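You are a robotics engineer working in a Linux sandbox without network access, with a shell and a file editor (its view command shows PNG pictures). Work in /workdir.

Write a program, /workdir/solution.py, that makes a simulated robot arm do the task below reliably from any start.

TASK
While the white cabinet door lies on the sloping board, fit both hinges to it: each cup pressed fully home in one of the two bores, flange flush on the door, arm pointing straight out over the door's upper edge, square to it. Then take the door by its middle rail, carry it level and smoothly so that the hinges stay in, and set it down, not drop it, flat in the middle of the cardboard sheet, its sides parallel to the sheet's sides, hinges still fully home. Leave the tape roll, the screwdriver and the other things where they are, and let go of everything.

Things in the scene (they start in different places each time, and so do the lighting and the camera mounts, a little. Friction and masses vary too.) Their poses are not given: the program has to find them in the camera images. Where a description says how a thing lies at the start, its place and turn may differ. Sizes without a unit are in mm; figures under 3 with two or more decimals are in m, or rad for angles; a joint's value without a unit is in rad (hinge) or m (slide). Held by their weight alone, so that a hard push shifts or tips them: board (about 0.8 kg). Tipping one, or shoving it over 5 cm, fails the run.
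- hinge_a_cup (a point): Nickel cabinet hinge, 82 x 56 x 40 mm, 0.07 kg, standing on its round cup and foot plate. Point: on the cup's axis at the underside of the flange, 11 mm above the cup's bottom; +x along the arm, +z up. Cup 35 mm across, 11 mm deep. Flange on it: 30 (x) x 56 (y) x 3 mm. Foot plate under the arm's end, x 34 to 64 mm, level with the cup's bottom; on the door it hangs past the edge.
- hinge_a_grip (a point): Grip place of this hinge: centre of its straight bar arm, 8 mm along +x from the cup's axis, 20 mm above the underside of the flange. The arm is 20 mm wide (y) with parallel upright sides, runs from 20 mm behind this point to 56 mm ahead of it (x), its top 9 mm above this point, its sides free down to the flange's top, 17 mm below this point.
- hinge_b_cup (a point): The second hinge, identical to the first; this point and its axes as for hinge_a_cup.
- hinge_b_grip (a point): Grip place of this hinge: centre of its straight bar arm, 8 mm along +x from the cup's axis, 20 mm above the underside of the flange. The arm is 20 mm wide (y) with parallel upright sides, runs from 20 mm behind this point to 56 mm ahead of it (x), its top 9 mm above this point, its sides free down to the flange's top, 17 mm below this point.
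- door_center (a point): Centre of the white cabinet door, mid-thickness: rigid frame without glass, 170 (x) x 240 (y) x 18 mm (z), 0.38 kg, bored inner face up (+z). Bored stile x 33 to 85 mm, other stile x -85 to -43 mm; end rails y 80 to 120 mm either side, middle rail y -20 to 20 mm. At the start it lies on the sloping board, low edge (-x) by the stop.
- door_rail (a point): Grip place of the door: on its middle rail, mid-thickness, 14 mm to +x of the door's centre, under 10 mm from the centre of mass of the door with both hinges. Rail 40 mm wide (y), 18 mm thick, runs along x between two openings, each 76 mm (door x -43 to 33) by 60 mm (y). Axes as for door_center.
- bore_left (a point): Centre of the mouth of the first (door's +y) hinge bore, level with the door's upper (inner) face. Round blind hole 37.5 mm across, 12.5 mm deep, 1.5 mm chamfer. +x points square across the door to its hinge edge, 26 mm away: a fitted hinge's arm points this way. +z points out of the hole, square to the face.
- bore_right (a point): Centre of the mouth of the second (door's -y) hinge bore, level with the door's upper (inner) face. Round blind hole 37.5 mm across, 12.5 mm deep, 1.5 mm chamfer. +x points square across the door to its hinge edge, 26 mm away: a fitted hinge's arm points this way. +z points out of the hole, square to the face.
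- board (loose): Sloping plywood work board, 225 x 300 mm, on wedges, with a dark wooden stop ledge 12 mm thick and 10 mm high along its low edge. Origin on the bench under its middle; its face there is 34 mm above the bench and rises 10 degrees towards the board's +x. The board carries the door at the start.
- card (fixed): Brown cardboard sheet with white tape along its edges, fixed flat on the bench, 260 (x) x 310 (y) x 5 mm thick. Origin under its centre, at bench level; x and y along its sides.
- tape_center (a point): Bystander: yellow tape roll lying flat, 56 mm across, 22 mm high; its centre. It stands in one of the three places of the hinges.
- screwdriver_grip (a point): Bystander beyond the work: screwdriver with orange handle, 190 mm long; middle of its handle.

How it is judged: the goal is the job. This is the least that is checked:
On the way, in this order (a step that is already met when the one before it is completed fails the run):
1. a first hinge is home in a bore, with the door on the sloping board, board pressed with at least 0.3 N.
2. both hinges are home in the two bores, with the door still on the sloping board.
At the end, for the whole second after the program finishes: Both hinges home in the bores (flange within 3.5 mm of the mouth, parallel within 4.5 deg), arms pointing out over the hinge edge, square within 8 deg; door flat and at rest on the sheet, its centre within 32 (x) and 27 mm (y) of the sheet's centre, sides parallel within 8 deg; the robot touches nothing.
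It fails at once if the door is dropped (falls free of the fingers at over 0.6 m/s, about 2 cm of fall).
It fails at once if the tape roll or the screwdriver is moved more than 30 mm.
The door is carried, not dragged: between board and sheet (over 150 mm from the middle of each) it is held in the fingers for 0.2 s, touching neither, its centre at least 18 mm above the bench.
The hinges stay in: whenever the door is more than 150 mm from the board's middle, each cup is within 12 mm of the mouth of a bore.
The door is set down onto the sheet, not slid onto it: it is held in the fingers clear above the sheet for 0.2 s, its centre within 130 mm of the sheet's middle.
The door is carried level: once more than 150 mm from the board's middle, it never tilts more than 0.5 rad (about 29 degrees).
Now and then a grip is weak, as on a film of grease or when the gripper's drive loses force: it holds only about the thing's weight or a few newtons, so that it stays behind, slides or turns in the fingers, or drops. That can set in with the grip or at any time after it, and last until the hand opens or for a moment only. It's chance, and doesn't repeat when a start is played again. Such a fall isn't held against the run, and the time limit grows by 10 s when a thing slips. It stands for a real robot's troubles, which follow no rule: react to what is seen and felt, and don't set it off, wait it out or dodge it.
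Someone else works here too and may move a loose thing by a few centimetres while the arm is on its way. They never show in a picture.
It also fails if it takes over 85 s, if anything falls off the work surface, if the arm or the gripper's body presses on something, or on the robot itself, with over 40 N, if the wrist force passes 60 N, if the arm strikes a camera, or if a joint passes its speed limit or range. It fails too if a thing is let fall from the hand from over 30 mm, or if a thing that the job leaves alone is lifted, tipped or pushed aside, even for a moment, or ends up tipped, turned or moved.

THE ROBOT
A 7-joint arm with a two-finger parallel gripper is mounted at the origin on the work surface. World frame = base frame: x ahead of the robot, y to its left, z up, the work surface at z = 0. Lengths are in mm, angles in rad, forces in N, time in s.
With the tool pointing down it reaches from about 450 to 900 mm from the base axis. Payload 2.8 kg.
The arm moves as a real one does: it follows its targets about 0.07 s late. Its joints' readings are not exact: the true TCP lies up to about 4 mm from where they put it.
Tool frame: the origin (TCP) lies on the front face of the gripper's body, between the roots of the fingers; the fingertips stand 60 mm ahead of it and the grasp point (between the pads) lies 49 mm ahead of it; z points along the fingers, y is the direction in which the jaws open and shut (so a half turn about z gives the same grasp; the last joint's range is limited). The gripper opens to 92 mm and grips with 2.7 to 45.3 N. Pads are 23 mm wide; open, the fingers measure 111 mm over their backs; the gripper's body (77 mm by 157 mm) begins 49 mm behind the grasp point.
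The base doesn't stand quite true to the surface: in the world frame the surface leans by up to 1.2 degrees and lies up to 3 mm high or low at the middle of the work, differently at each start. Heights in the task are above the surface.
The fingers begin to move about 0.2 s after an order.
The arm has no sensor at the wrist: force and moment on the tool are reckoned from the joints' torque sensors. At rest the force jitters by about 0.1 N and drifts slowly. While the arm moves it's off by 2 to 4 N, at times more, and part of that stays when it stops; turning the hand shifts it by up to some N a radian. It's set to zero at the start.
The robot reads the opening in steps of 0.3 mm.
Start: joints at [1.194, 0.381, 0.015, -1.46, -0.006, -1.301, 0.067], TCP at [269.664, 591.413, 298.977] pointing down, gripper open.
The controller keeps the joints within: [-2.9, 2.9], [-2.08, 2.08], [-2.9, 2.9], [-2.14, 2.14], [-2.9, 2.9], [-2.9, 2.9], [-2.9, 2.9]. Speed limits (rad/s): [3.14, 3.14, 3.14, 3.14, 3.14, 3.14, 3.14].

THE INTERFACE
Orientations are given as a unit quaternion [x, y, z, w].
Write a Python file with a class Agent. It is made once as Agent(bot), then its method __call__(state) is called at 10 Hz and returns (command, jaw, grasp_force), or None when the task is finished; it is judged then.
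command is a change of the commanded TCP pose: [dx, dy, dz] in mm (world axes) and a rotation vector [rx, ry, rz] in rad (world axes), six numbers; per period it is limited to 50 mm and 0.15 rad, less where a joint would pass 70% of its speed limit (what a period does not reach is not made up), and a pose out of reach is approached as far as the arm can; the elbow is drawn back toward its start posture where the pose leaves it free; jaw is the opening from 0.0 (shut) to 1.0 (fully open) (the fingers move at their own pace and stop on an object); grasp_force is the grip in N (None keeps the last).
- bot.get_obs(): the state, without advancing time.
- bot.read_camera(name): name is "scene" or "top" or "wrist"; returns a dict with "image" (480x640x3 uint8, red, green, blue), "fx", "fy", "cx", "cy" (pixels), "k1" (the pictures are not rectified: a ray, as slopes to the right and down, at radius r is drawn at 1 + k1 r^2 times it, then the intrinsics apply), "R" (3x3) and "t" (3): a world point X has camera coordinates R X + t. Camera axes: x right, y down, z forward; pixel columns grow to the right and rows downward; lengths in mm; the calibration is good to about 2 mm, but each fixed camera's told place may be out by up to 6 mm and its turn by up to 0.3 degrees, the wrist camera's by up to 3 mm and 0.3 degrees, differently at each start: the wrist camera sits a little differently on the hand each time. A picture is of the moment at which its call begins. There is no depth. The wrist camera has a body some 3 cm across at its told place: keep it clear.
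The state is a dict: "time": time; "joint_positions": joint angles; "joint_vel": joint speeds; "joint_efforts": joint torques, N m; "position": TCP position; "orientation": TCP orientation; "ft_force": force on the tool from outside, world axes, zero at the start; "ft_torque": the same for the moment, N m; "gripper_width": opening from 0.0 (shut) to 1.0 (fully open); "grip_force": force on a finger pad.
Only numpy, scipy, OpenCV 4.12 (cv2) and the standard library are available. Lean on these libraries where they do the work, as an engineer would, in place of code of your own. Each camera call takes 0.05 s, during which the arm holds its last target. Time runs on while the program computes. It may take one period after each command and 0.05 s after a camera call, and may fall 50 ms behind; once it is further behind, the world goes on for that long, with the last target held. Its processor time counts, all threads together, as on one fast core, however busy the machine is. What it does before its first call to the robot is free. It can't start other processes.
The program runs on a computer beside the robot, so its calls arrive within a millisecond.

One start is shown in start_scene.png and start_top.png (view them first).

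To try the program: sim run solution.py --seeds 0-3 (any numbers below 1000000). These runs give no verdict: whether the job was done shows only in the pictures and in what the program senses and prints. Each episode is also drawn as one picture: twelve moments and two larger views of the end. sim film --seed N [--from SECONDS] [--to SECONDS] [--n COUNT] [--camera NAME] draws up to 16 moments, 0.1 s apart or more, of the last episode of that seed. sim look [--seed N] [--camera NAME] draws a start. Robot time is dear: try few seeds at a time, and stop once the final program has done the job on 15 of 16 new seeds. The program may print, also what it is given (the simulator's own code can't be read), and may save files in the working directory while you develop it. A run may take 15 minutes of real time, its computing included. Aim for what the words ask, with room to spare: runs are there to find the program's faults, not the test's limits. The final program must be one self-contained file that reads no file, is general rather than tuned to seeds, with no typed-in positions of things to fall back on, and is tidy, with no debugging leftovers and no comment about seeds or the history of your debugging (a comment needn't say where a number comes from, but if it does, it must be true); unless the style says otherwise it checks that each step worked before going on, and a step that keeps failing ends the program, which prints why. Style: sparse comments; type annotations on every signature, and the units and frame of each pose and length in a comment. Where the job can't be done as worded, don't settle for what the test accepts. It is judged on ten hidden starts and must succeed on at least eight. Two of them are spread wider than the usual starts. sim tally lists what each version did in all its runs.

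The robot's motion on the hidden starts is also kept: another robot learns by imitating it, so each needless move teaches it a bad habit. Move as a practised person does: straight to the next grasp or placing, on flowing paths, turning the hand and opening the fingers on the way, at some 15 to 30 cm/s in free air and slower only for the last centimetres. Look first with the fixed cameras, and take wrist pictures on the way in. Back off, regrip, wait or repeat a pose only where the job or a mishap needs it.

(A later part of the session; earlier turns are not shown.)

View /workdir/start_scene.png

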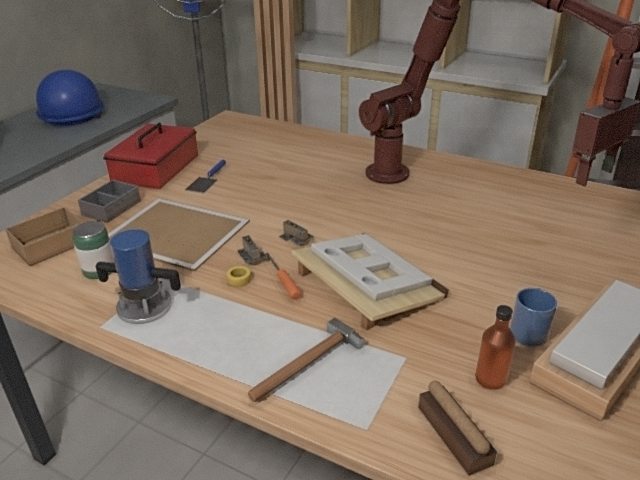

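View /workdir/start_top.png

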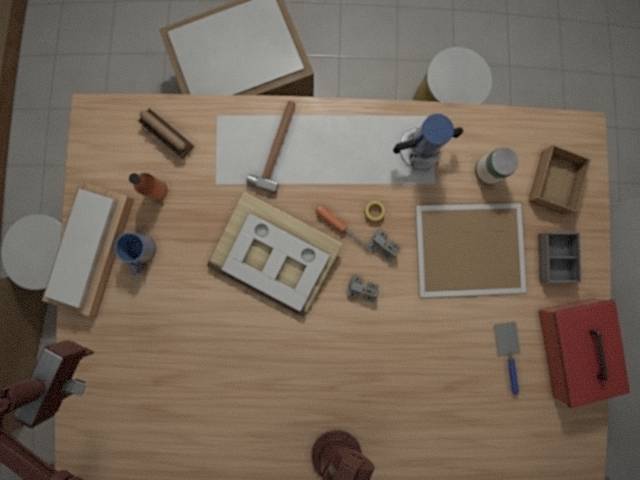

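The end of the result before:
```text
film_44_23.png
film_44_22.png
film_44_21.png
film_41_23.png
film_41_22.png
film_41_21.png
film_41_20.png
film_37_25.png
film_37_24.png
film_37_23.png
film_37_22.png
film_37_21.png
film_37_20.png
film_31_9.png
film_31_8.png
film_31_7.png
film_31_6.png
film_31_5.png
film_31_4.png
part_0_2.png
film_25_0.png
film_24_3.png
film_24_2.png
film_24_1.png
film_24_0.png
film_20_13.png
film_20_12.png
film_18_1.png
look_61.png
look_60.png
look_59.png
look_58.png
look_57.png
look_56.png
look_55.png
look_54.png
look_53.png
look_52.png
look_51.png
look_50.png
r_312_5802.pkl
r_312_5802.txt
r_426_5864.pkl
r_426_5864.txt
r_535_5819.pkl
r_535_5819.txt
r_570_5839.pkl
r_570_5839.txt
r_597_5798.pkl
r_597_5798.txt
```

```bash
cd /workdir && ls old; ls -d d/i_*; cat > df.py <<'EOF'
import numpy as np, cv2, glob, sys, os
ims=[]
for t in sys.argv[1:]:
    fs=sorted(glob.glob(f'd/i_{t}/*.npy'), key=lambda f:int(os.path.basename(f)[:-4]))
    import pickle
    p=[q for q in (f'd/r_{t}.pkl',f'old/r_{t}.pkl') if os.path.exists(q)][0]
    n=len(pickle.load(open(p,'rb'))['pics'])
    a,b=np.load(fs[0]),np.load(fs[n-1])
    im=cv2.addWeighted(a,.5,b,.5,0)[:,:,::-1].copy(); cv2.putText(im,t,(10,20),0,.7,(0,0,255),2); ims.append(im)
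while len(ims)%3: ims.append(ims[0]*0)
cv2.imwrite('v.png',np.vstack([np.hstack(ims[i:i+3]) for i in range(0,len(ims),3)]))
EOF
python3 df.py 312_5802 759_5887 597_5798 649_5704 426_5864 661_5871 570_5839
```

View /workdir/v.png

```text
r_312_5802.pkl
r_312_5802.txt
r_426_5864.pkl
r_426_5864.txt
r_535_5819.pkl
r_535_5819.txt
r_570_5839.pkl
r_570_5839.txt
r_597_5798.pkl
r_597_5798.txt
r_649_5704.pkl
r_649_5704.txt
r_661_5871.pkl
r_661_5871.txt
r_720_5794.pkl
r_720_5794.txt
r_759_5887.pkl
r_759_5887.txt
r_790_5790.pkl
r_790_5790.txt
d/i_312_5802
d/i_418_5671
d/i_426_5864
d/i_486_5656
d/i_570_5839
d/i_597_5798
d/i_598_5942
d/i_649_5704
d/i_661_5871
d/i_720_5574
d/i_721_5812
d/i_759_5887
d/i_794_5760
```

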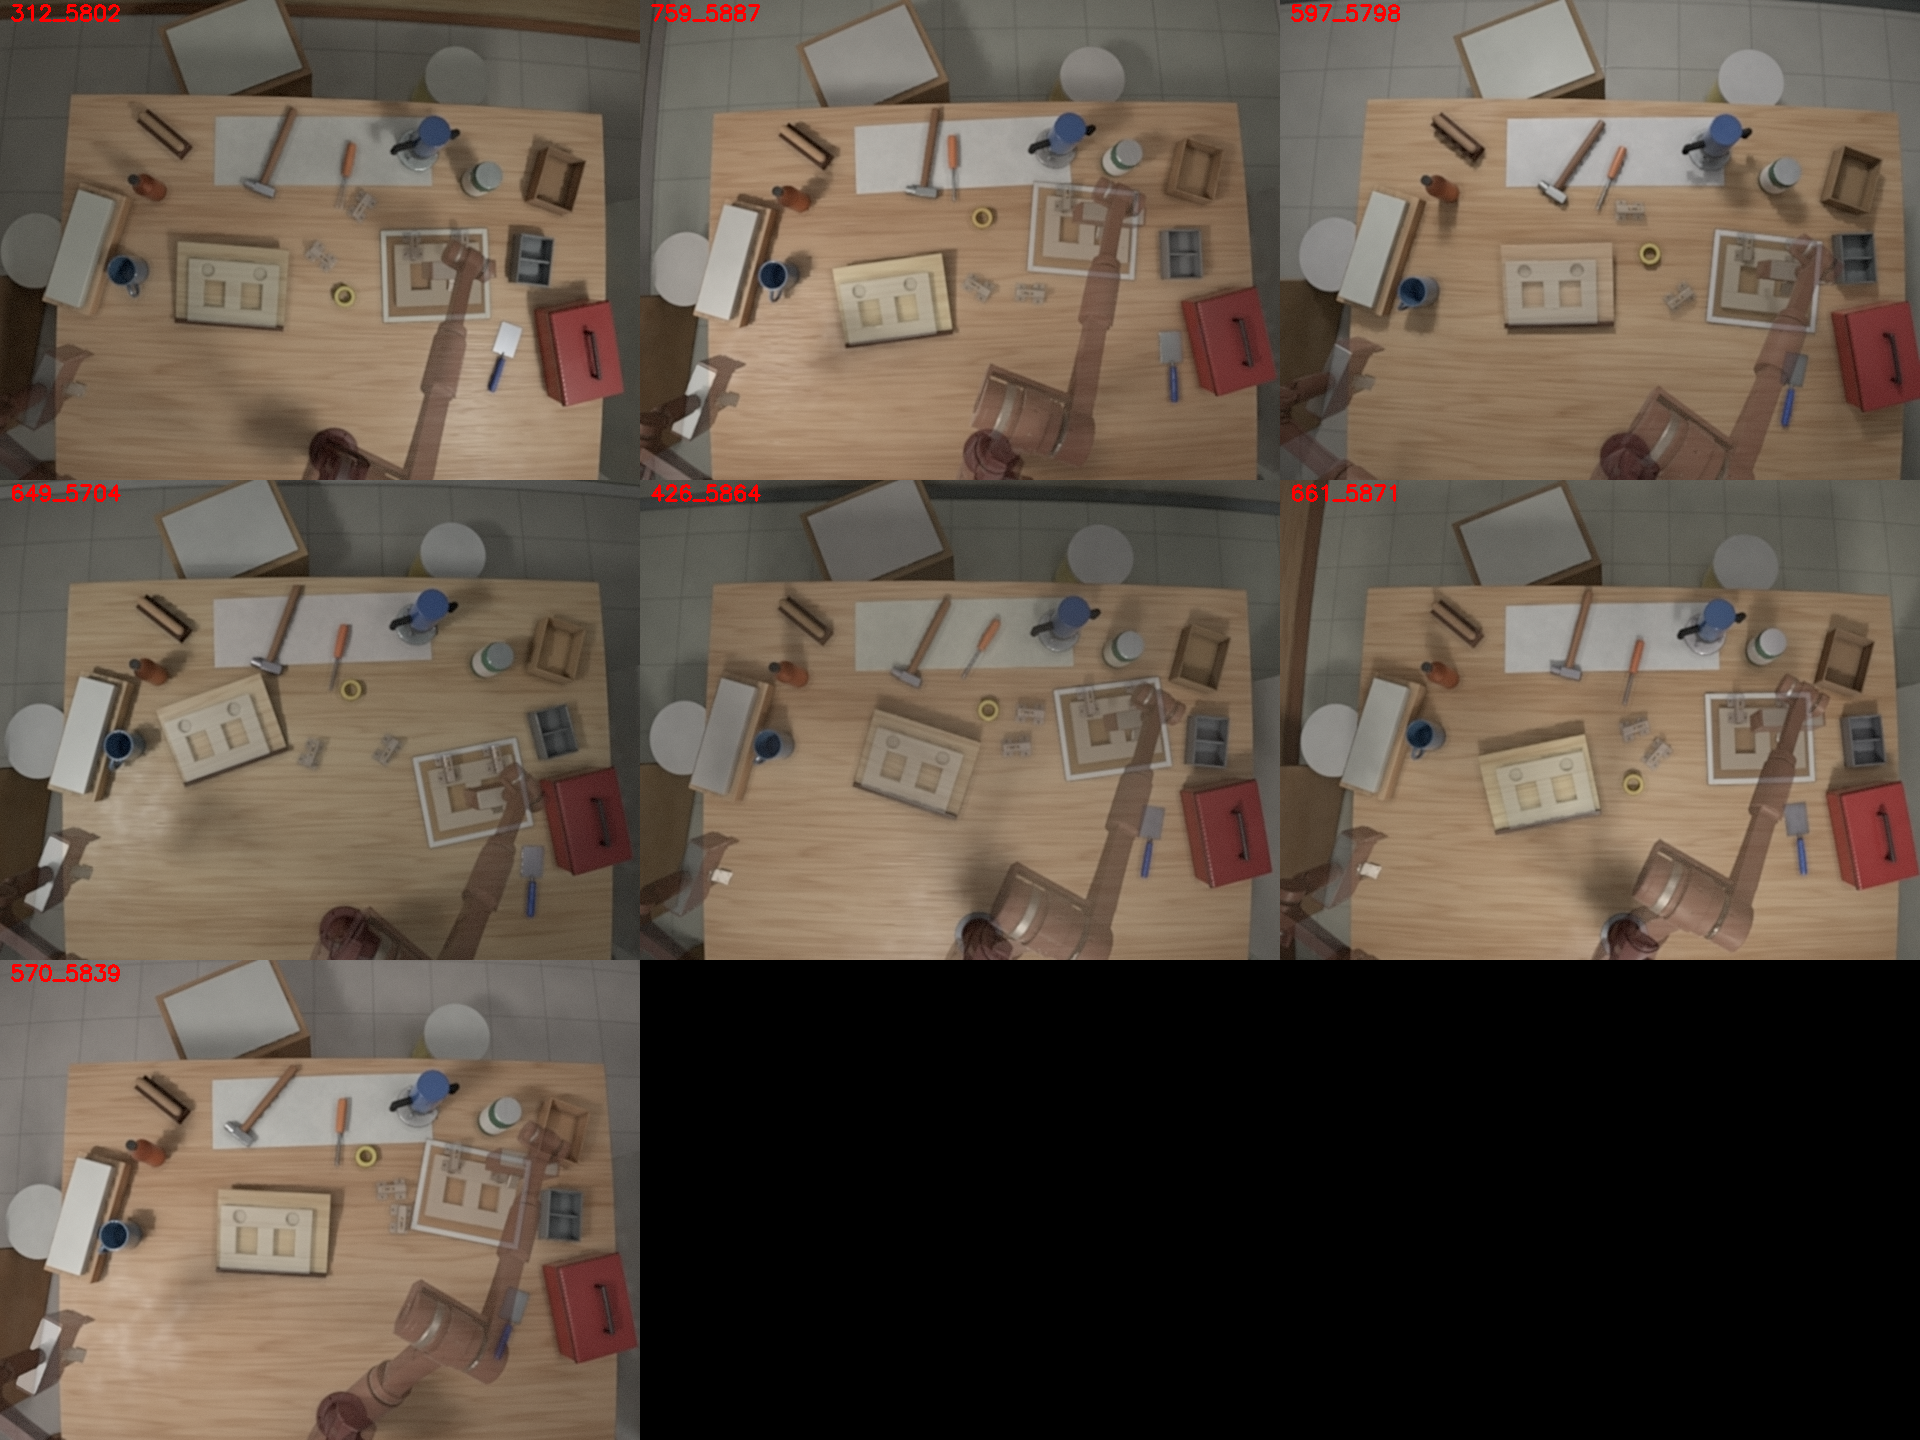

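```bash
cd /workdir && sed -i 's/im=cv2.addWeighted(a,.5,b,.5,0)/im=np.clip(128+2*(b.astype(int)-a),0,255).astype(np.uint8)/' df.py && python3 df.py 312_5802 759_5887 597_5798 649_5704 426_5864 661_5871 570_5839; ls -l --time-style=full-iso old/*.txt; grep -c MISHAP old/*.txt
```

View /workdir/v.png

```text
-rw-r--r-- 1 agent agent 5301 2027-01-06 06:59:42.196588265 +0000 old/r_312_5802.txt
-rw-r--r-- 1 agent agent 4856 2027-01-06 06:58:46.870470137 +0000 old/r_426_5864.txt
-rw-r--r-- 1 agent agent 5835 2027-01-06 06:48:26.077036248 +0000 old/r_535_5819.txt
-rw-r--r-- 1 agent agent 9825 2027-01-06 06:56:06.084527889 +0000 old/r_570_5839.txt
-rw-r--r-- 1 agent agent 7751 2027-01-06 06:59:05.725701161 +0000 old/r_597_5798.txt
-rw-r--r-- 1 agent agent 5443 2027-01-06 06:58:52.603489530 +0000 old/r_649_5704.txt
-rw-r--r-- 1 agent agent 4530 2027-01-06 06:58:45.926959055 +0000 old/r_661_5871.txt
-rw-r--r-- 1 agent agent 6398 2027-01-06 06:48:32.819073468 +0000 old/r_720_5794.txt
-rw-r--r-- 1 agent agent 5530 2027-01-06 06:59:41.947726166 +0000 old/r_759_5887.txt
-rw-r--r-- 1 agent agent 2390 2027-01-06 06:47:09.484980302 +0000 old/r_790_5790.txt
old/r_312_5802.txt:0
old/r_426_5864.txt:0
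old/r_535_5819.txt:0
old/r_570_5839.txt:0
old/r_597_5798.txt:1
old/r_649_5704.txt:1
old/r_661_5871.txt:0
old/r_720_5794.txt:0
old/r_759_5887.txt:0
old/r_790_5790.txt:1
```

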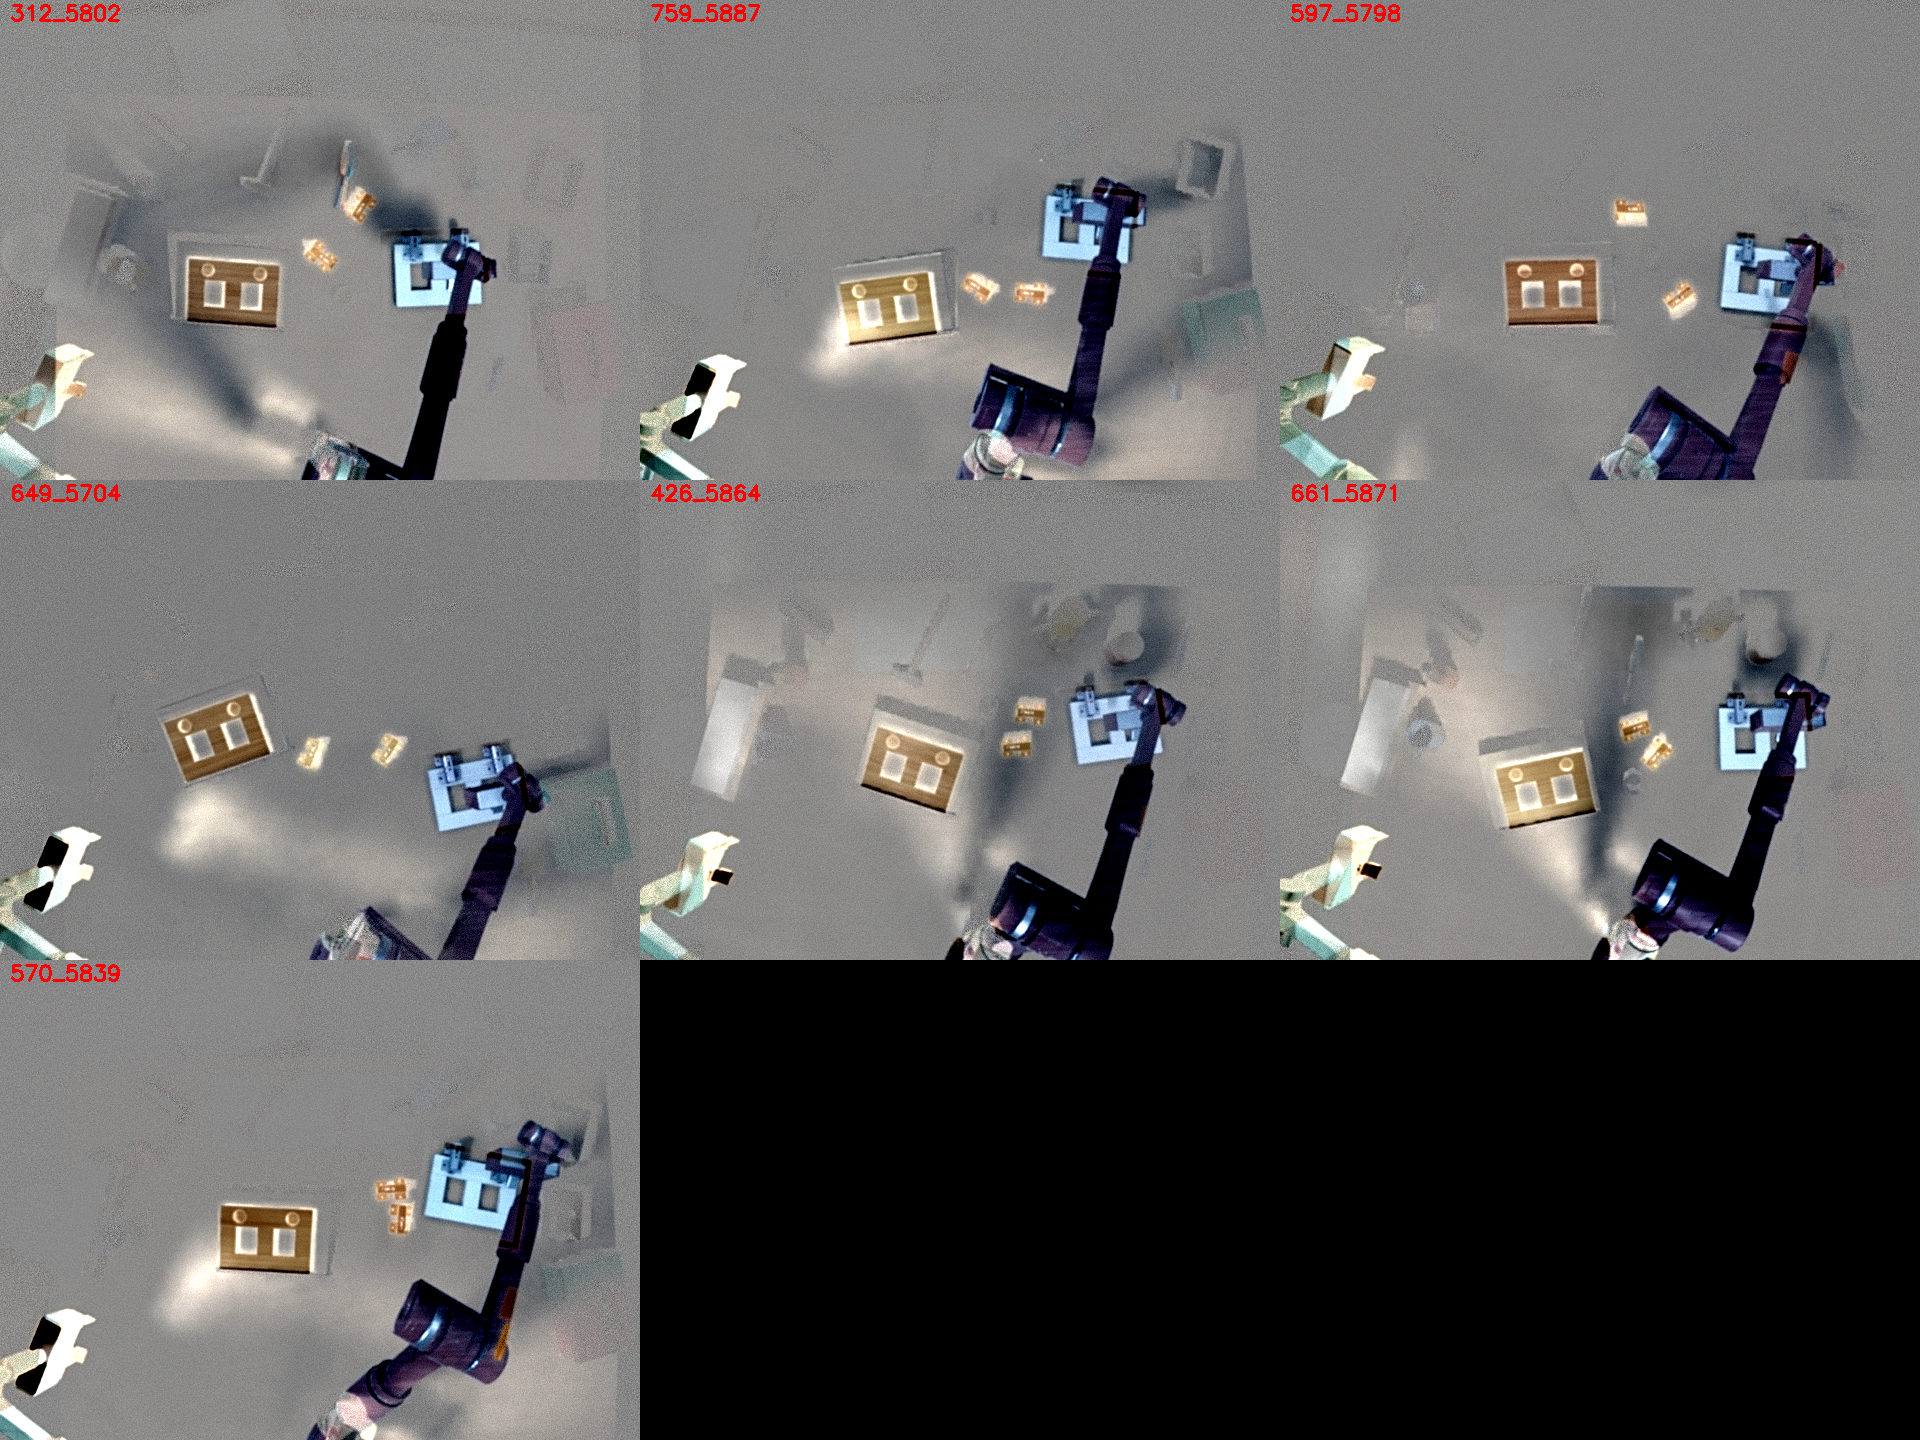

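```bash
cd /workdir && cat old/r_312_5802.txt | cut -c1-130; cat > w.py <<'EOF'
import numpy as np, cv2, sys, pickle
t=sys.argv[1]; P=pickle.load(open(f'old/r_{t}.pkl','rb'))['pics']
ims=[]
for i in map(int,sys.argv[2:]):
    im=np.load(f'd/i_{t}/{i}.npy')[:,:,::-1].copy(); cv2.putText(im,f"{i} t={P[i]['st']['time']:.1f}",(10,20),0,.7,(0,0,255),2); ims.append(im)
while len(ims)%3: ims.append(ims[0]*0)
cv2.imwrite('v.png',np.vstack([np.hstack(ims[i:i+3]) for i in range(0,len(ims),3)]))
EOF
```

```text
  0.61 pick_hinge
  1.21  pic 2 door True [441.27 279.4   41.7 ] [-1.21 -9.46 -3.08] 0.93 321
  1.21  pic 2 hinge False [563.49  64.18  13.87] [  -0.66    0.52 -130.  ] 0.0 0
  3.16  pic 3 hinge True [558.37  64.73  10.38] [   0.24    0.58 -129.38] 0.89 241
  3.43  pic 4 hinge True [558.57  65.03  10.01] [   0.31    0.66 -129.46] 0.96 242
  3.68  pic 5 hinge True [559.07  65.27   9.75] [   0.34    0.71 -129.48] 0.96 250
  3.93  pic 6 hinge True [559.17  65.67   9.98] [   0.32    0.69 -129.37] 0.96 247
  4.68 insert_hinge
  4.98  pic 7 heldH True [-10.87  -0.83 -17.67] [-0.48  0.4   0.36] 0.8 183
  4.98  pic 7 door False [441.27 279.4   41.7 ] [-1.21 -9.46 -3.08] 0.93 321
  5.53  pic 8 heldH True [-10.88  -0.76 -17.64] [-0.45  0.29  0.29] 0.88 183
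  5.53  pic 8 door True [441.86 280.73  42.34] [ -1.28 -10.16  -2.83] 0.7 150
  6.08  pic 9 heldH True [-10.88  -0.73 -17.68] [-0.41  0.23  0.28] 0.84 183
  6.08  pic 9 door True [441.41 281.75  41.97] [ -1.1  -10.49  -2.8 ] 0.89 159
  6.63  pic 10 heldH True [-10.91  -0.71 -17.62] [-0.38  0.25  0.28] 0.89 182
  6.63  pic 10 door True [440.71 282.59  41.57] [ -0.98 -10.34  -2.63] 0.9 131
  6.88  pic 11 heldH True [-10.93  -0.67 -17.57] [-0.36  0.27  0.27] 0.87 183
  6.88  pic 11 door True [440.78 282.78  41.62] [ -1.   -10.28  -2.63] 0.94 199
  7.13  pic 12 heldH True [-10.92  -0.63 -17.57] [-0.34  0.28  0.26] 0.86 183
  7.13  pic 12 door True [440.71 282.27  40.3 ] [ -1.12 -10.06  -2.73] 0.96 201
  7.38  pic 13 heldH True [-10.89  -0.59 -17.6 ] [-0.31  0.21  0.25] 0.81 183
  7.38  pic 13 door True [440.74 282.14  40.16] [-1.1  -9.95 -2.84] 0.91 182
  7.63  pic 14 heldH True [-10.94  -0.56 -17.65] [-0.3   0.23  0.23] 0.88 183
  7.63  pic 14 door True [440.71 281.65  40.27] [-1.05 -9.82 -2.9 ] 0.92 152
  9.08  pic 15 heldH True [-11.65  -0.43 -16.9 ] [-0.36 -0.41  0.26] 0.75 180
  9.08  pic 15 door True [440.8  281.59  40.78] [-1.07 -9.72 -2.97] 0.9 131
  9.43 pick_hinge
 11.63  pic 16 hinge True [717.32 -61.82  11.72] [ -0.23   0.52 147.44] 0.84 185
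 11.84  pic 17 hinge True [717.76 -61.34  11.08] [ -0.19   0.51 147.6 ] 0.92 232
 12.09  pic 18 hinge True [717.7  -61.96  10.39] [ -0.11   0.42 147.55] 0.93 247
 12.34  pic 19 hinge True [717.43 -61.79  10.06] [ -0.11   0.37 147.4 ] 0.9 247
 13.09 insert_hinge
 13.39  pic 20 heldH True [ -9.96  -0.04 -18.74] [ 0.11  0.12 -0.2 ] 0.94 186
 13.39  pic 20 door False [440.8  281.59  40.78] [-1.07 -9.72 -2.97] 0.9 131
 13.94  pic 21 heldH True [ -9.93  -0.08 -18.74] [ 0.11  0.03 -0.16] 0.85 186
 13.94  pic 21 door False [440.8  281.59  40.78] [-1.07 -9.72 -2.97] 0.9 131
 14.49  pic 22 heldH True [ -9.98  -0.09 -18.67] [ 0.1   0.03 -0.16] 0.88 186
 14.49  pic 22 door False [440.8  281.59  40.78] [-1.07 -9.72 -2.97] 0.9 131
 15.04  pic 23 heldH True [-10.08  -0.1  -18.48] [ 0.1  -0.1  -0.16] 0.87 186
 15.04  pic 23 door False [440.8  281.59  40.78] [-1.07 -9.72 -2.97] 0.9 131
 15.59  pic 24 heldH True [-10.08  -0.11 -18.54] [ 0.11 -0.05 -0.18] 0.9 186
 15.59  pic 24 door True [440.96 280.92  40.78] [-1.04 -9.65 -2.99] 0.65 101
 15.84  pic 25 heldH True [-10.12  -0.12 -18.57] [ 0.13  0.01 -0.19] 0.89 186
 15.84  pic 25 door False [440.96 280.92  40.78] [-1.04 -9.65 -2.99] 0.65 101
 16.09  pic 26 heldH True [-10.17  -0.12 -18.65] [ 0.13  0.01 -0.2 ] 0.9 186
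 16.09  pic 26 door True [440.33 282.1   40.61] [-0.99 -9.55 -2.9 ] 0.89 130
 16.34  pic 27 heldH True [-10.19  -0.13 -18.67] [ 0.12  0.05 -0.21] 0.87 186
 16.34  pic 27 door True [440.52 281.84  40.72] [-1.   -9.49 -2.9 ] 0.92 124
 17.39  pic 28 heldH True [-10.2   -0.13 -18.67] [ 0.15  0.02 -0.22] 0.88 186
 17.39  pic 28 door True [440.7  281.92  41.06] [-0.97 -9.42 -2.91] 0.92 102
 17.74 pick_door
 17.94  pic 29 door True [440.67 281.87  41.26] [-0.98 -9.38 -2.97] 0.87 102
 18.19  pic 30 door True [440.13 281.99  41.26] [-0.93 -9.26 -2.92] 0.9 152
 18.44  pic 31 door True [439.57 281.76  39.87] [-0.9  -9.3  -2.84] 0.88 249
 18.44  pic 31 hinge True [499.57 350.22  56.79] [-1.02 -9.79 -3.  ] 0.59 197
 18.44  pic 31 hinge True [493.11 209.57  58.94] [ 0.13 -9.53 -2.15] 0.63 251
 18.86  pic 32 door True [439.65 281.45  39.06] [-1.01 -9.76 -2.84] 0.93 238
 18.86  pic 32 hinge True [500.15 349.54  56.74] [ -1.03 -10.16  -3.34] 0.91 197
 18.86  pic 32 hinge True [493.49 208.92  58.99] [ -0.55 -10.06  -2.24] 0.94 244
 19.11  pic 33 door True [440.24 281.44  38.61] [ -1.08 -10.13  -2.9 ] 0.98 288
 19.11  pic 33 hinge True [500.42 349.24  57.12] [ -0.84 -10.37  -3.61] 0.9 209
 19.11  pic 33 hinge True [493.98 208.8   58.41] [ -0.68 -10.37  -2.17] 0.89 215
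 19.36  pic 34 door True [440.39 281.35  38.61] [ -1.22 -10.18  -2.88] 0.96 207
 19.36  pic 34 hinge True [500.59 348.96  57.67] [ -0.78 -10.38  -3.63] 0.85 189
 19.36  pic 34 hinge True [494.2  208.58  58.68] [ -0.93 -10.39  -2.15] 0.93 201
 20.01 place_door
 20.31  pic 35 heldD True [-16.88  -0.54  -4.71] [ 0.34  0.19 -0.24] 0.59 427
 23.36  pic 36 heldD False [-16.88  -0.54  -4.71] [ 0.34  0.19 -0.24] 0.59 427
 23.61  pic 37 heldD False [-16.88  -0.54  -4.71] [ 0.34  0.19 -0.24] 0.59 427
 25.73  pic 38 door True [ 501.96 -278.66   15.3 ] [-0.16  0.42  3.11] 0.99 297
 25.73  pic 38 hinge True [ 556.13 -205.54   24.21] [0.38 0.34 2.39] 0.77 211
 25.73  pic 38 hinge True [ 563.72 -345.68   23.63] [-0.    0.32  3.82] 0.94 217
```

```bash
cd /workdir && python3 w.py 312_5802 0 16 17 18 19 20 21 22 40
```

View /workdir/v.png

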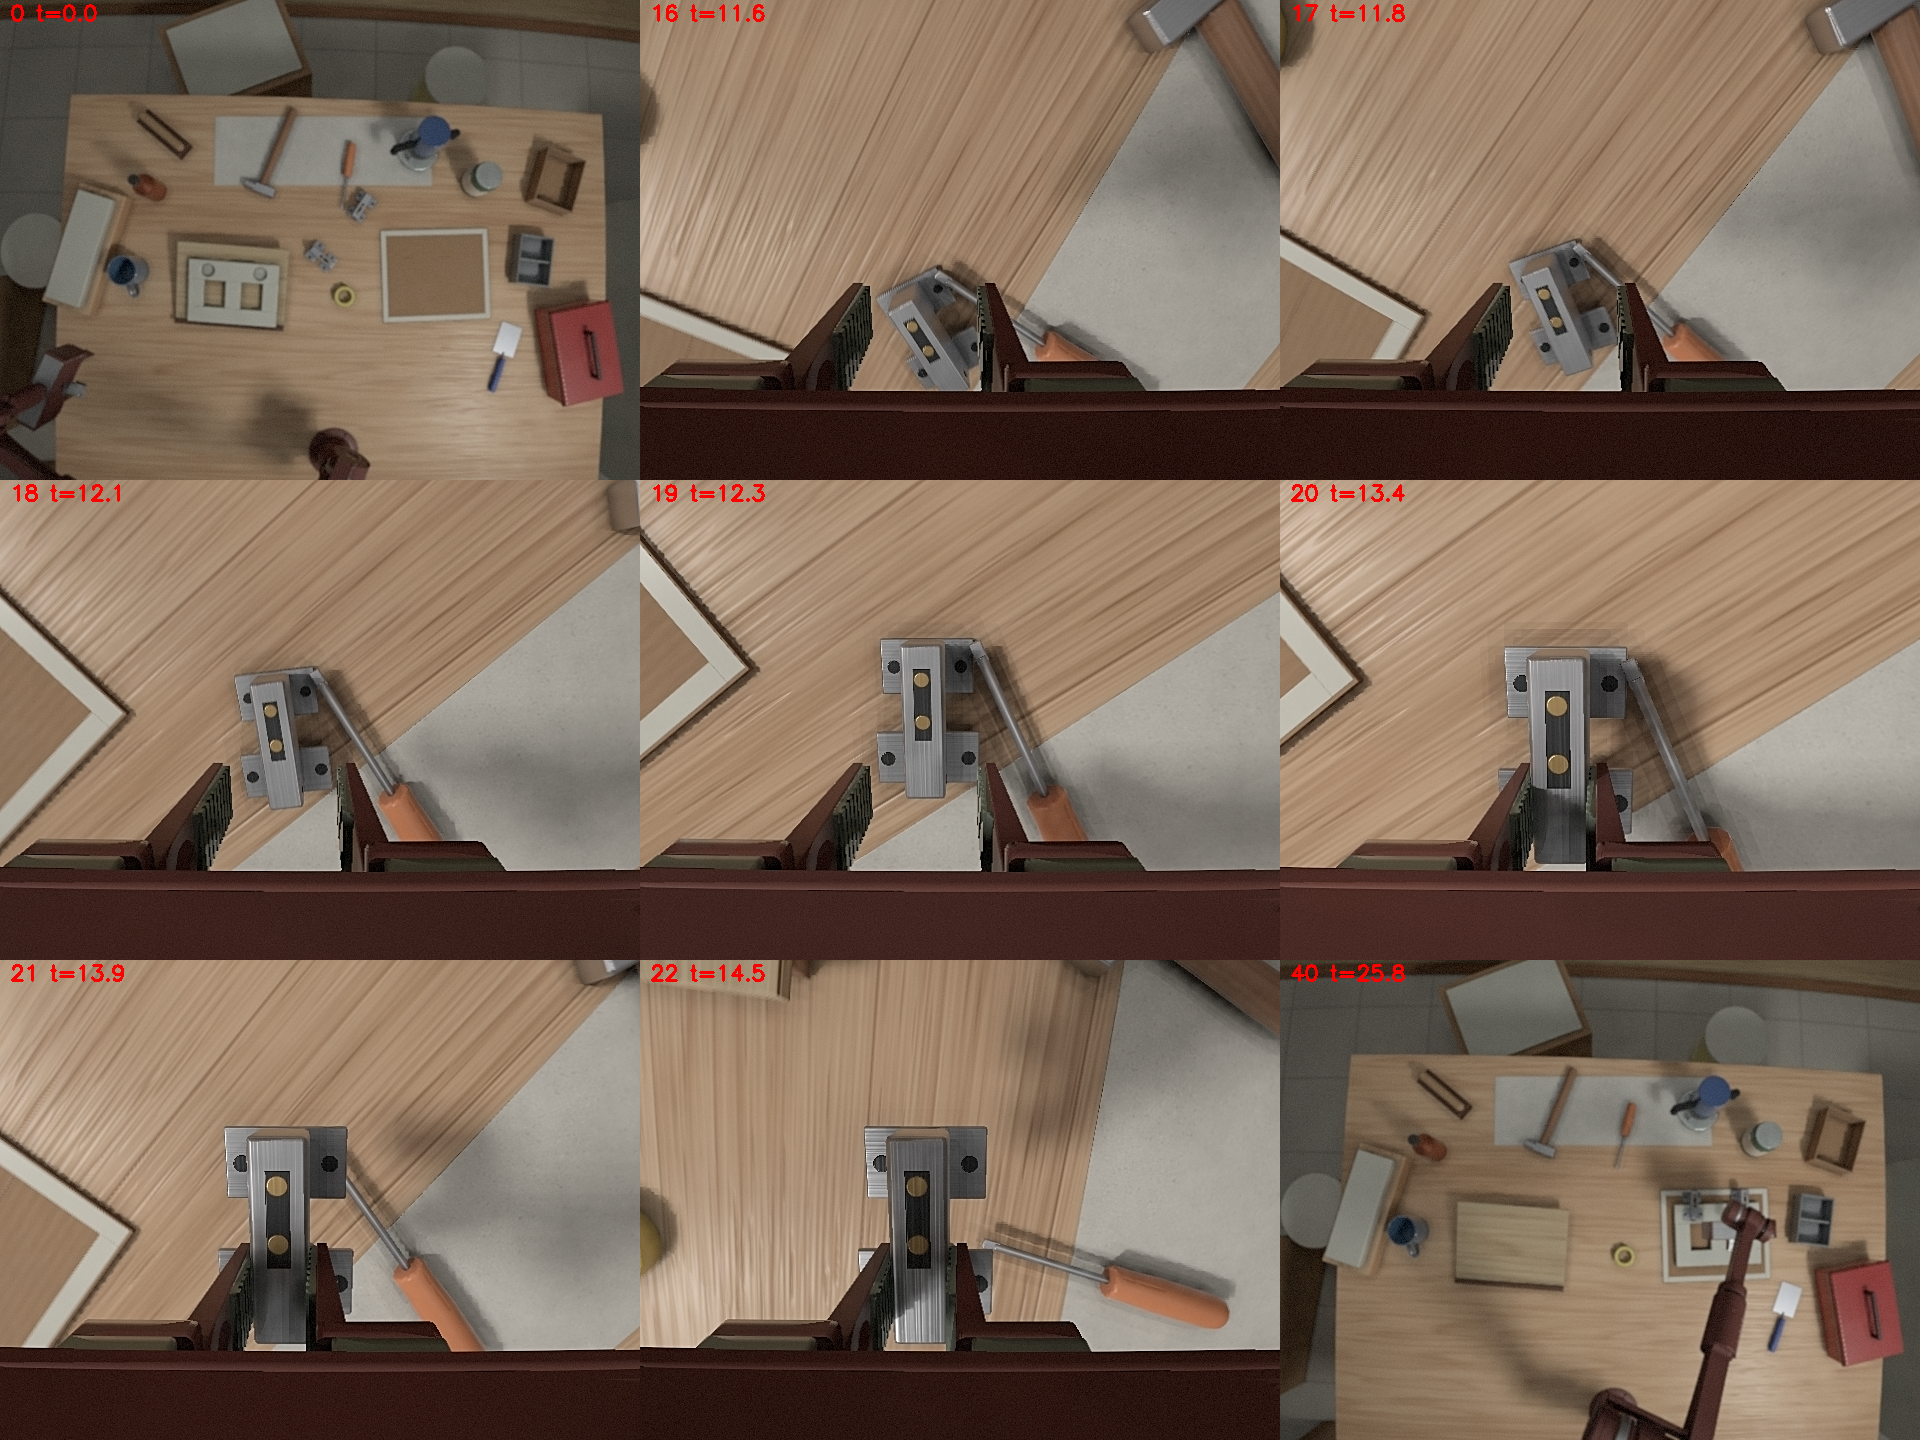

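```bash
cd /workdir && cat b.py; ls pics | grep -c look; cat show.py
```

```text
from dv import *
import solution as S
D=[pickle.load(open(f'd/s{k}.pkl','rb'))['top'] for k in range(16)]
base=dict(D[4]);
for f in sorted(glob.glob('pics/look_*.png'),key=lambda s:int(s[10:-4])): D.append({**base,'image':cv2.imread(f)[...,::-1].copy()})
ims=[];sc_=[];o=S.search
def srch(v,m,*a):
    r=o(v,m,*a);sc_.append(r[0][0]);return r
S.search=srch
for k,d in enumerate(D):
    v=S.View(d);sc=S.Scene.__new__(S.Scene);t=time.process_time();sc.survey(v);t=time.process_time()-t
    im=v.image[...,::-1].copy()
    for m,T in((S.DOOR,sc.door.pose),(S.CARD,sc.card)):
        for u in v.project(T,m.edges[::2,:3]): im[int(round(u[1])),int(round(u[0]))]=(0,255,0)
    for h in sc.hinges:
        u=(v.project(h.pose,np.array([[0,0,29.],[90,0,29]]))).astype(int);cv2.arrowedLine(im,tuple(u[0]),tuple(u[1]),(0,0,255),1)
    ims.append(im[165:365,160:550])
print(np.min(np.reshape(sc_,(-1,3)),0),t)
ims+=[ims[0]*0]*1
cv2.imwrite('v.png',np.vstack([np.hstack(ims[i:i+6]) for i in range(0,78,6)]))
61
import sys
from dv import *
d=load(sys.argv[1])
if sys.argv[2]=='log':
    a,b=map(float,sys.argv[3:5])
    for st,r,tg,cpu in d['log']:
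        if a<=st['time']<=b:
            T=tool(st);p=T[:3,3]+49*T[:3,2]
            print(f"{st['time']:.2f}",p,tg[:3]-p,np.round(tg[5],2),'F',st['ft_force'],f"w{st['gripper_width']*92:.1f} g{st['grip_force']:.1f}",'q',st['joint_positions'][[2,3,6]],f'{cpu:.3f}')
else:
    ims=[]
    for i in map(int,sys.argv[2:]):
        c=d['pics'][i];v=View(c,View(c).camera@d['mount'] if c['name']=='wrist' else None)
        im=cv2.resize(v.image[...,::-1],None,fx=1.5,fy=1.5,interpolation=cv2.INTER_CUBIC)
        for n,ok,T,sup,cnt,hid in c['ev']:
            v.hidden=np.unpackbits(hid).reshape(480,640);m=DOOR if n in('door','heldD') else CARD if n=='card' else HINGE
            for u in v.project(T,in_sight(v,m,T)[:,:3]): cv2.circle(im,tuple(np.rint((u+.5)*1.5-.5).astype(int)),1,(0,255,0) if ok else (0,0,255),-1)
        cv2.putText(im,f"{i} t={c['st']['time']:.1f}",(5,20),0,.7,(255,255,255),2);ims.append(im[:610])
    if len(ims)%2:ims.append(ims[0]*0)
    cv2.imwrite('v.png',np.vstack([np.hstack(ims[i:i+2]) for i in range(0,len(ims),2)]))
```

```bash
cd /workdir && cat > sd.py <<'EOF'
from dv import *
import solution as S
D=[pickle.load(open(f'd/s{k}.pkl','rb'))['top'] for k in range(16)]
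base=dict(D[4]);
for f in sorted(glob.glob('pics/look_*.png'),key=lambda s:int(s[10:-4])): D.append({**base,'image':cv2.imread(f)[...,::-1].copy()})
def find(view, plane, span, cell=2.0):
    gx,gy=np.meshgrid(np.arange(-span[0],span[0],cell),np.arange(-span[1],span[1],cell))
    colour,_=view.sample(view.project(plane,np.dstack([gx,gy,np.zeros_like(gx)])))
    o=colour[...,0]-colour[...,1]
    n,lab=cv2.connectedComponents((o>0.38).astype(np.uint8))
    out=[]
    for k in range(1,n):
        p=np.c_[gx[lab==k],gy[lab==k]]
        if len(p)<100: continue
        w,v=np.linalg.eigh(np.cov(p.T)); size=np.sqrt(12*w)
        out.append((size, plane@S.pose((*p.mean(0),0),(0,0,np.arctan2(v[1,1],v[0,1])))))
    return out,o
ims=[];res=[]
for k,d in enumerate(D):
    v=S.View(d);sc=S.Scene.__new__(S.Scene);sc.survey(v)
    out,o=find(v,S.pose((800,0,15)),(250,350))
    size,T=min(out,key=lambda h:np.abs(h[0]-(22,95)).sum())
    axis=S.apply(T,np.linspace((-142,0,0),(142,0,0),100))
    gaps=[]
    for h in sc.hinges:
        p=S.apply(S.inv(h.pose),axis)[:,:2]
        gaps.append(np.linalg.norm(p-np.clip(p,(-18,-28),(64,28)),axis=1).min())
    print(k,len(out),size.round(),T[:2,3].round(),round(np.degrees(S.heading(T))),np.round(gaps),[h[0].round() for h in out if h[1] is not T])
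    im=v.image[...,::-1].copy();u=v.project(T,np.array([[142.,0,0],[-142,0,0]]))
    im=cv2.resize(im,None,fx=3,fy=3,interpolation=cv2.INTER_CUBIC)
    for q in u: cv2.circle(im,tuple(((q+.5)*3-.5).round().astype(int)),2,(0,255,0),-1)
    res.append((min(gaps),im[3*120:3*260,3*290:3*400]))
res.sort(key=lambda r:r[0]);print(np.round([r[0] for r in res]))
cv2.imwrite('v.png',np.vstack([np.hstack([r[1] for r in res[i:i+5]]) for i in (0,5)]))
EOF
python3 sd.py
```

View /workdir/v.png

```text
Traceback (most recent call last):
  File "/workdir/sd.py", line 22, in <module>
    size,T=min(out,key=lambda h:np.abs(h[0]-(22,95)).sum())
           ~~~^^^^^^^^^^^^^^^^^^^^^^^^^^^^^^^^^^^^^^^^^^^^^
ValueError: min() iterable argument is empty
```

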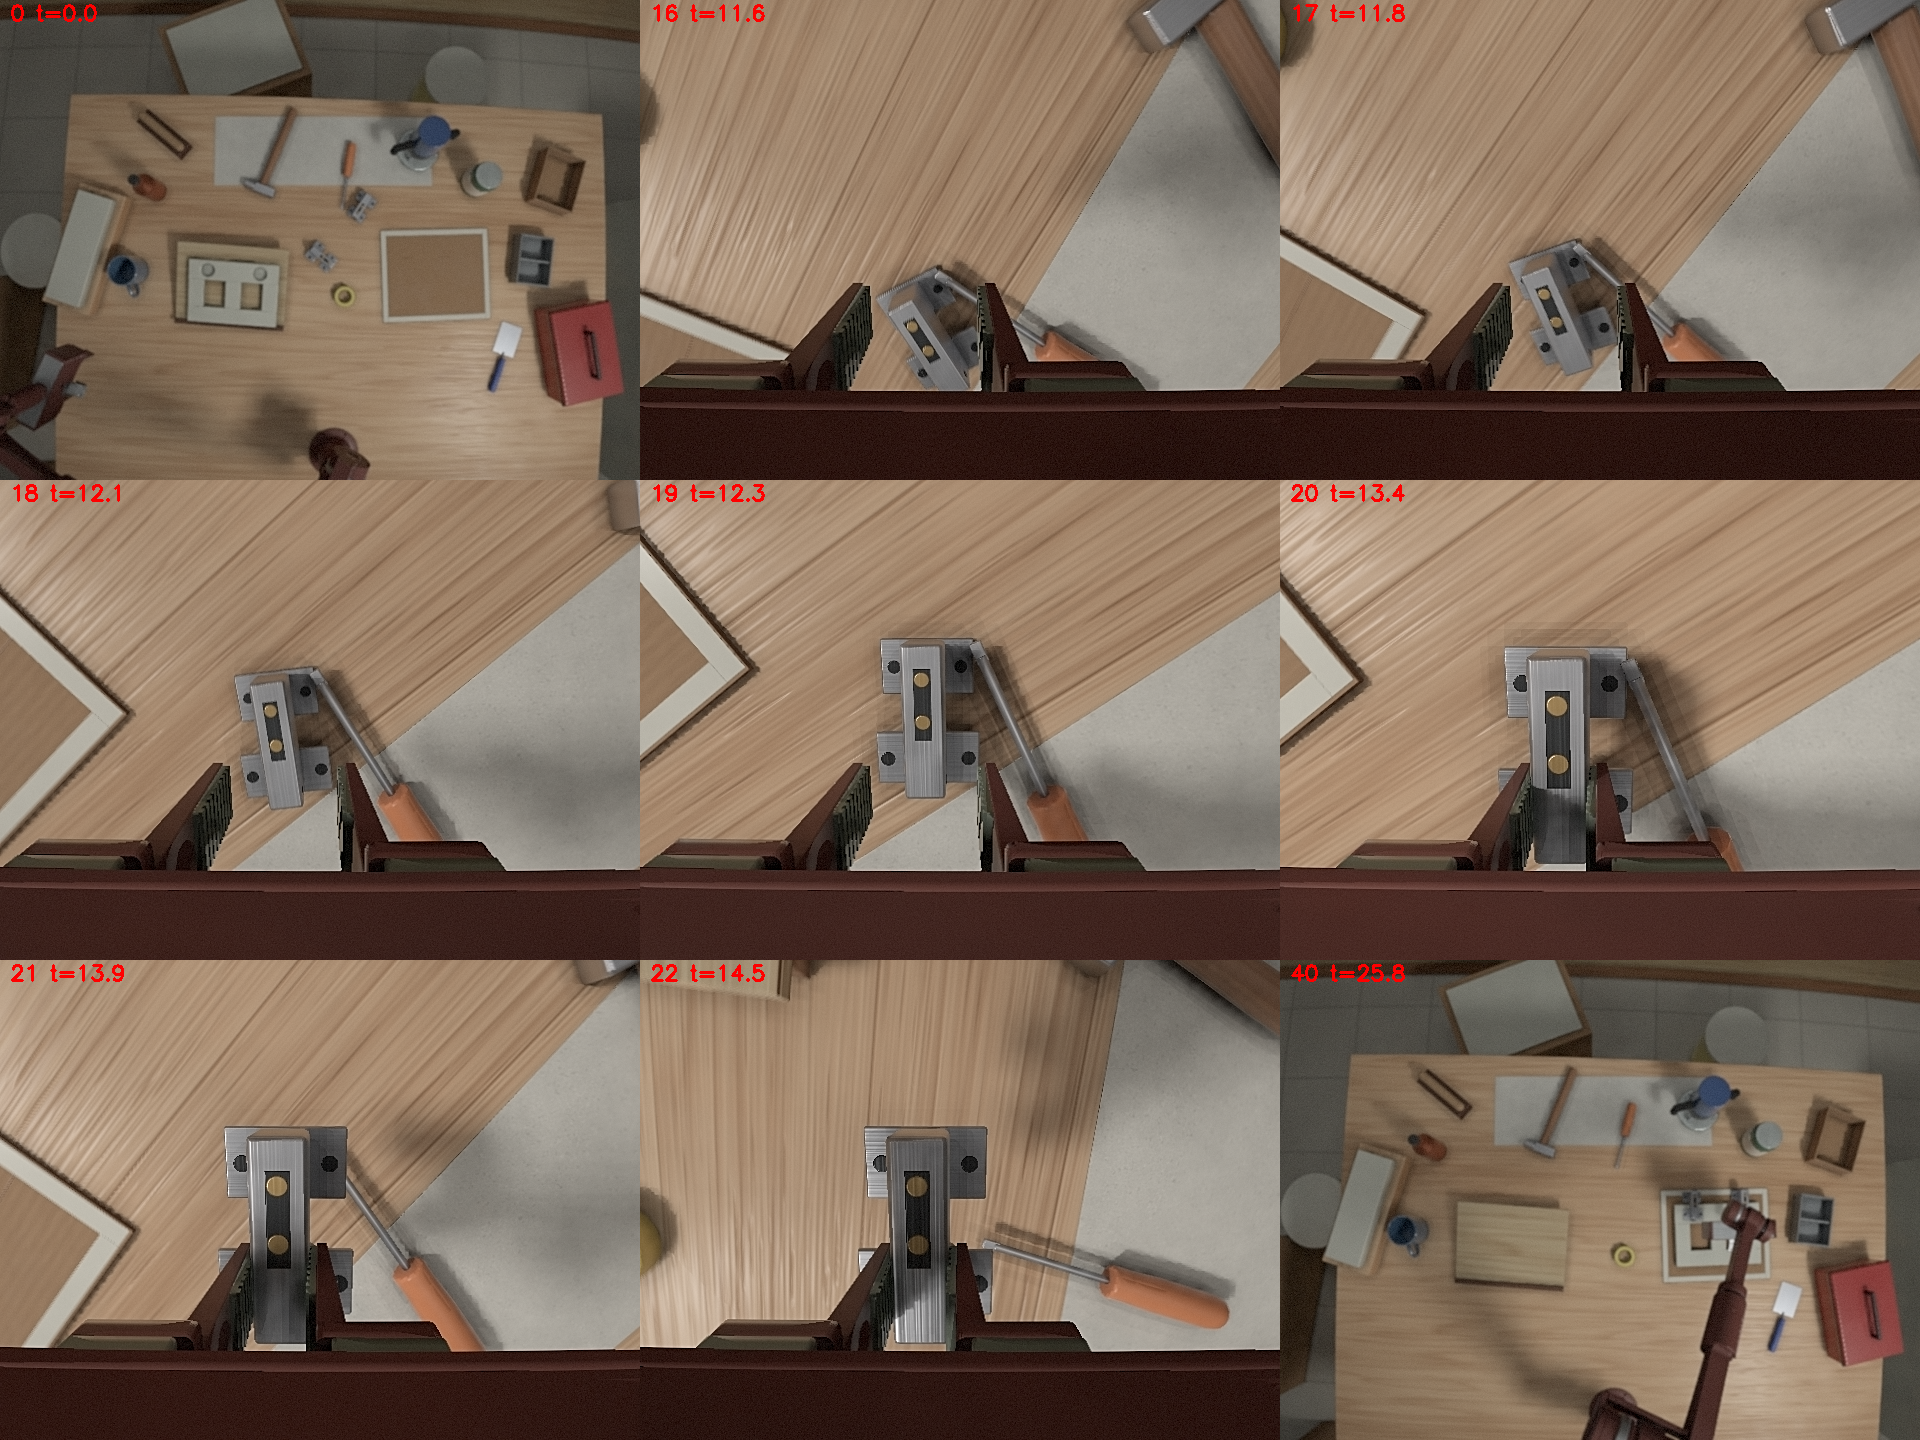

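```bash
cd /workdir && cat > sd2.py <<'EOF'
from dv import *
import solution as S
D=[pickle.load(open(f'd/s{k}.pkl','rb'))['top'] for k in range(16)]
ims=[]
for d in D:
    c=S.View(d).log_rgb[100:230,220:400];o=c[...,0]-c[...,1]
    print(np.percentile(o,[50,90,99,99.8]).round(2))
    ims.append(np.clip(o*500,0,255).astype(np.uint8))
cv2.imwrite('v.png',cv2.resize(np.vstack([np.hstack(ims[i:i+4]) for i in range(0,16,4)]),None,fx=2,fy=2))
EOF
python3 sd2.py
```

View /workdir/v.png

```text
[0.09 0.19 0.25 0.35]
[0.1  0.16 0.24 0.34]
[0.08 0.16 0.25 0.36]
[0.06 0.16 0.27 0.37]
[0.09 0.18 0.27 0.39]
[0.07 0.18 0.25 0.35]
[0.09 0.17 0.22 0.32]
[0.07 0.14 0.28 0.4 ]
[0.09 0.17 0.23 0.32]
[0.09 0.2  0.27 0.39]
[0.07 0.17 0.24 0.33]
[0.08 0.19 0.27 0.4 ]
[0.09 0.18 0.27 0.38]
[0.07 0.15 0.23 0.32]
[0.09 0.14 0.22 0.31]
[0.06 0.15 0.23 0.34]
```

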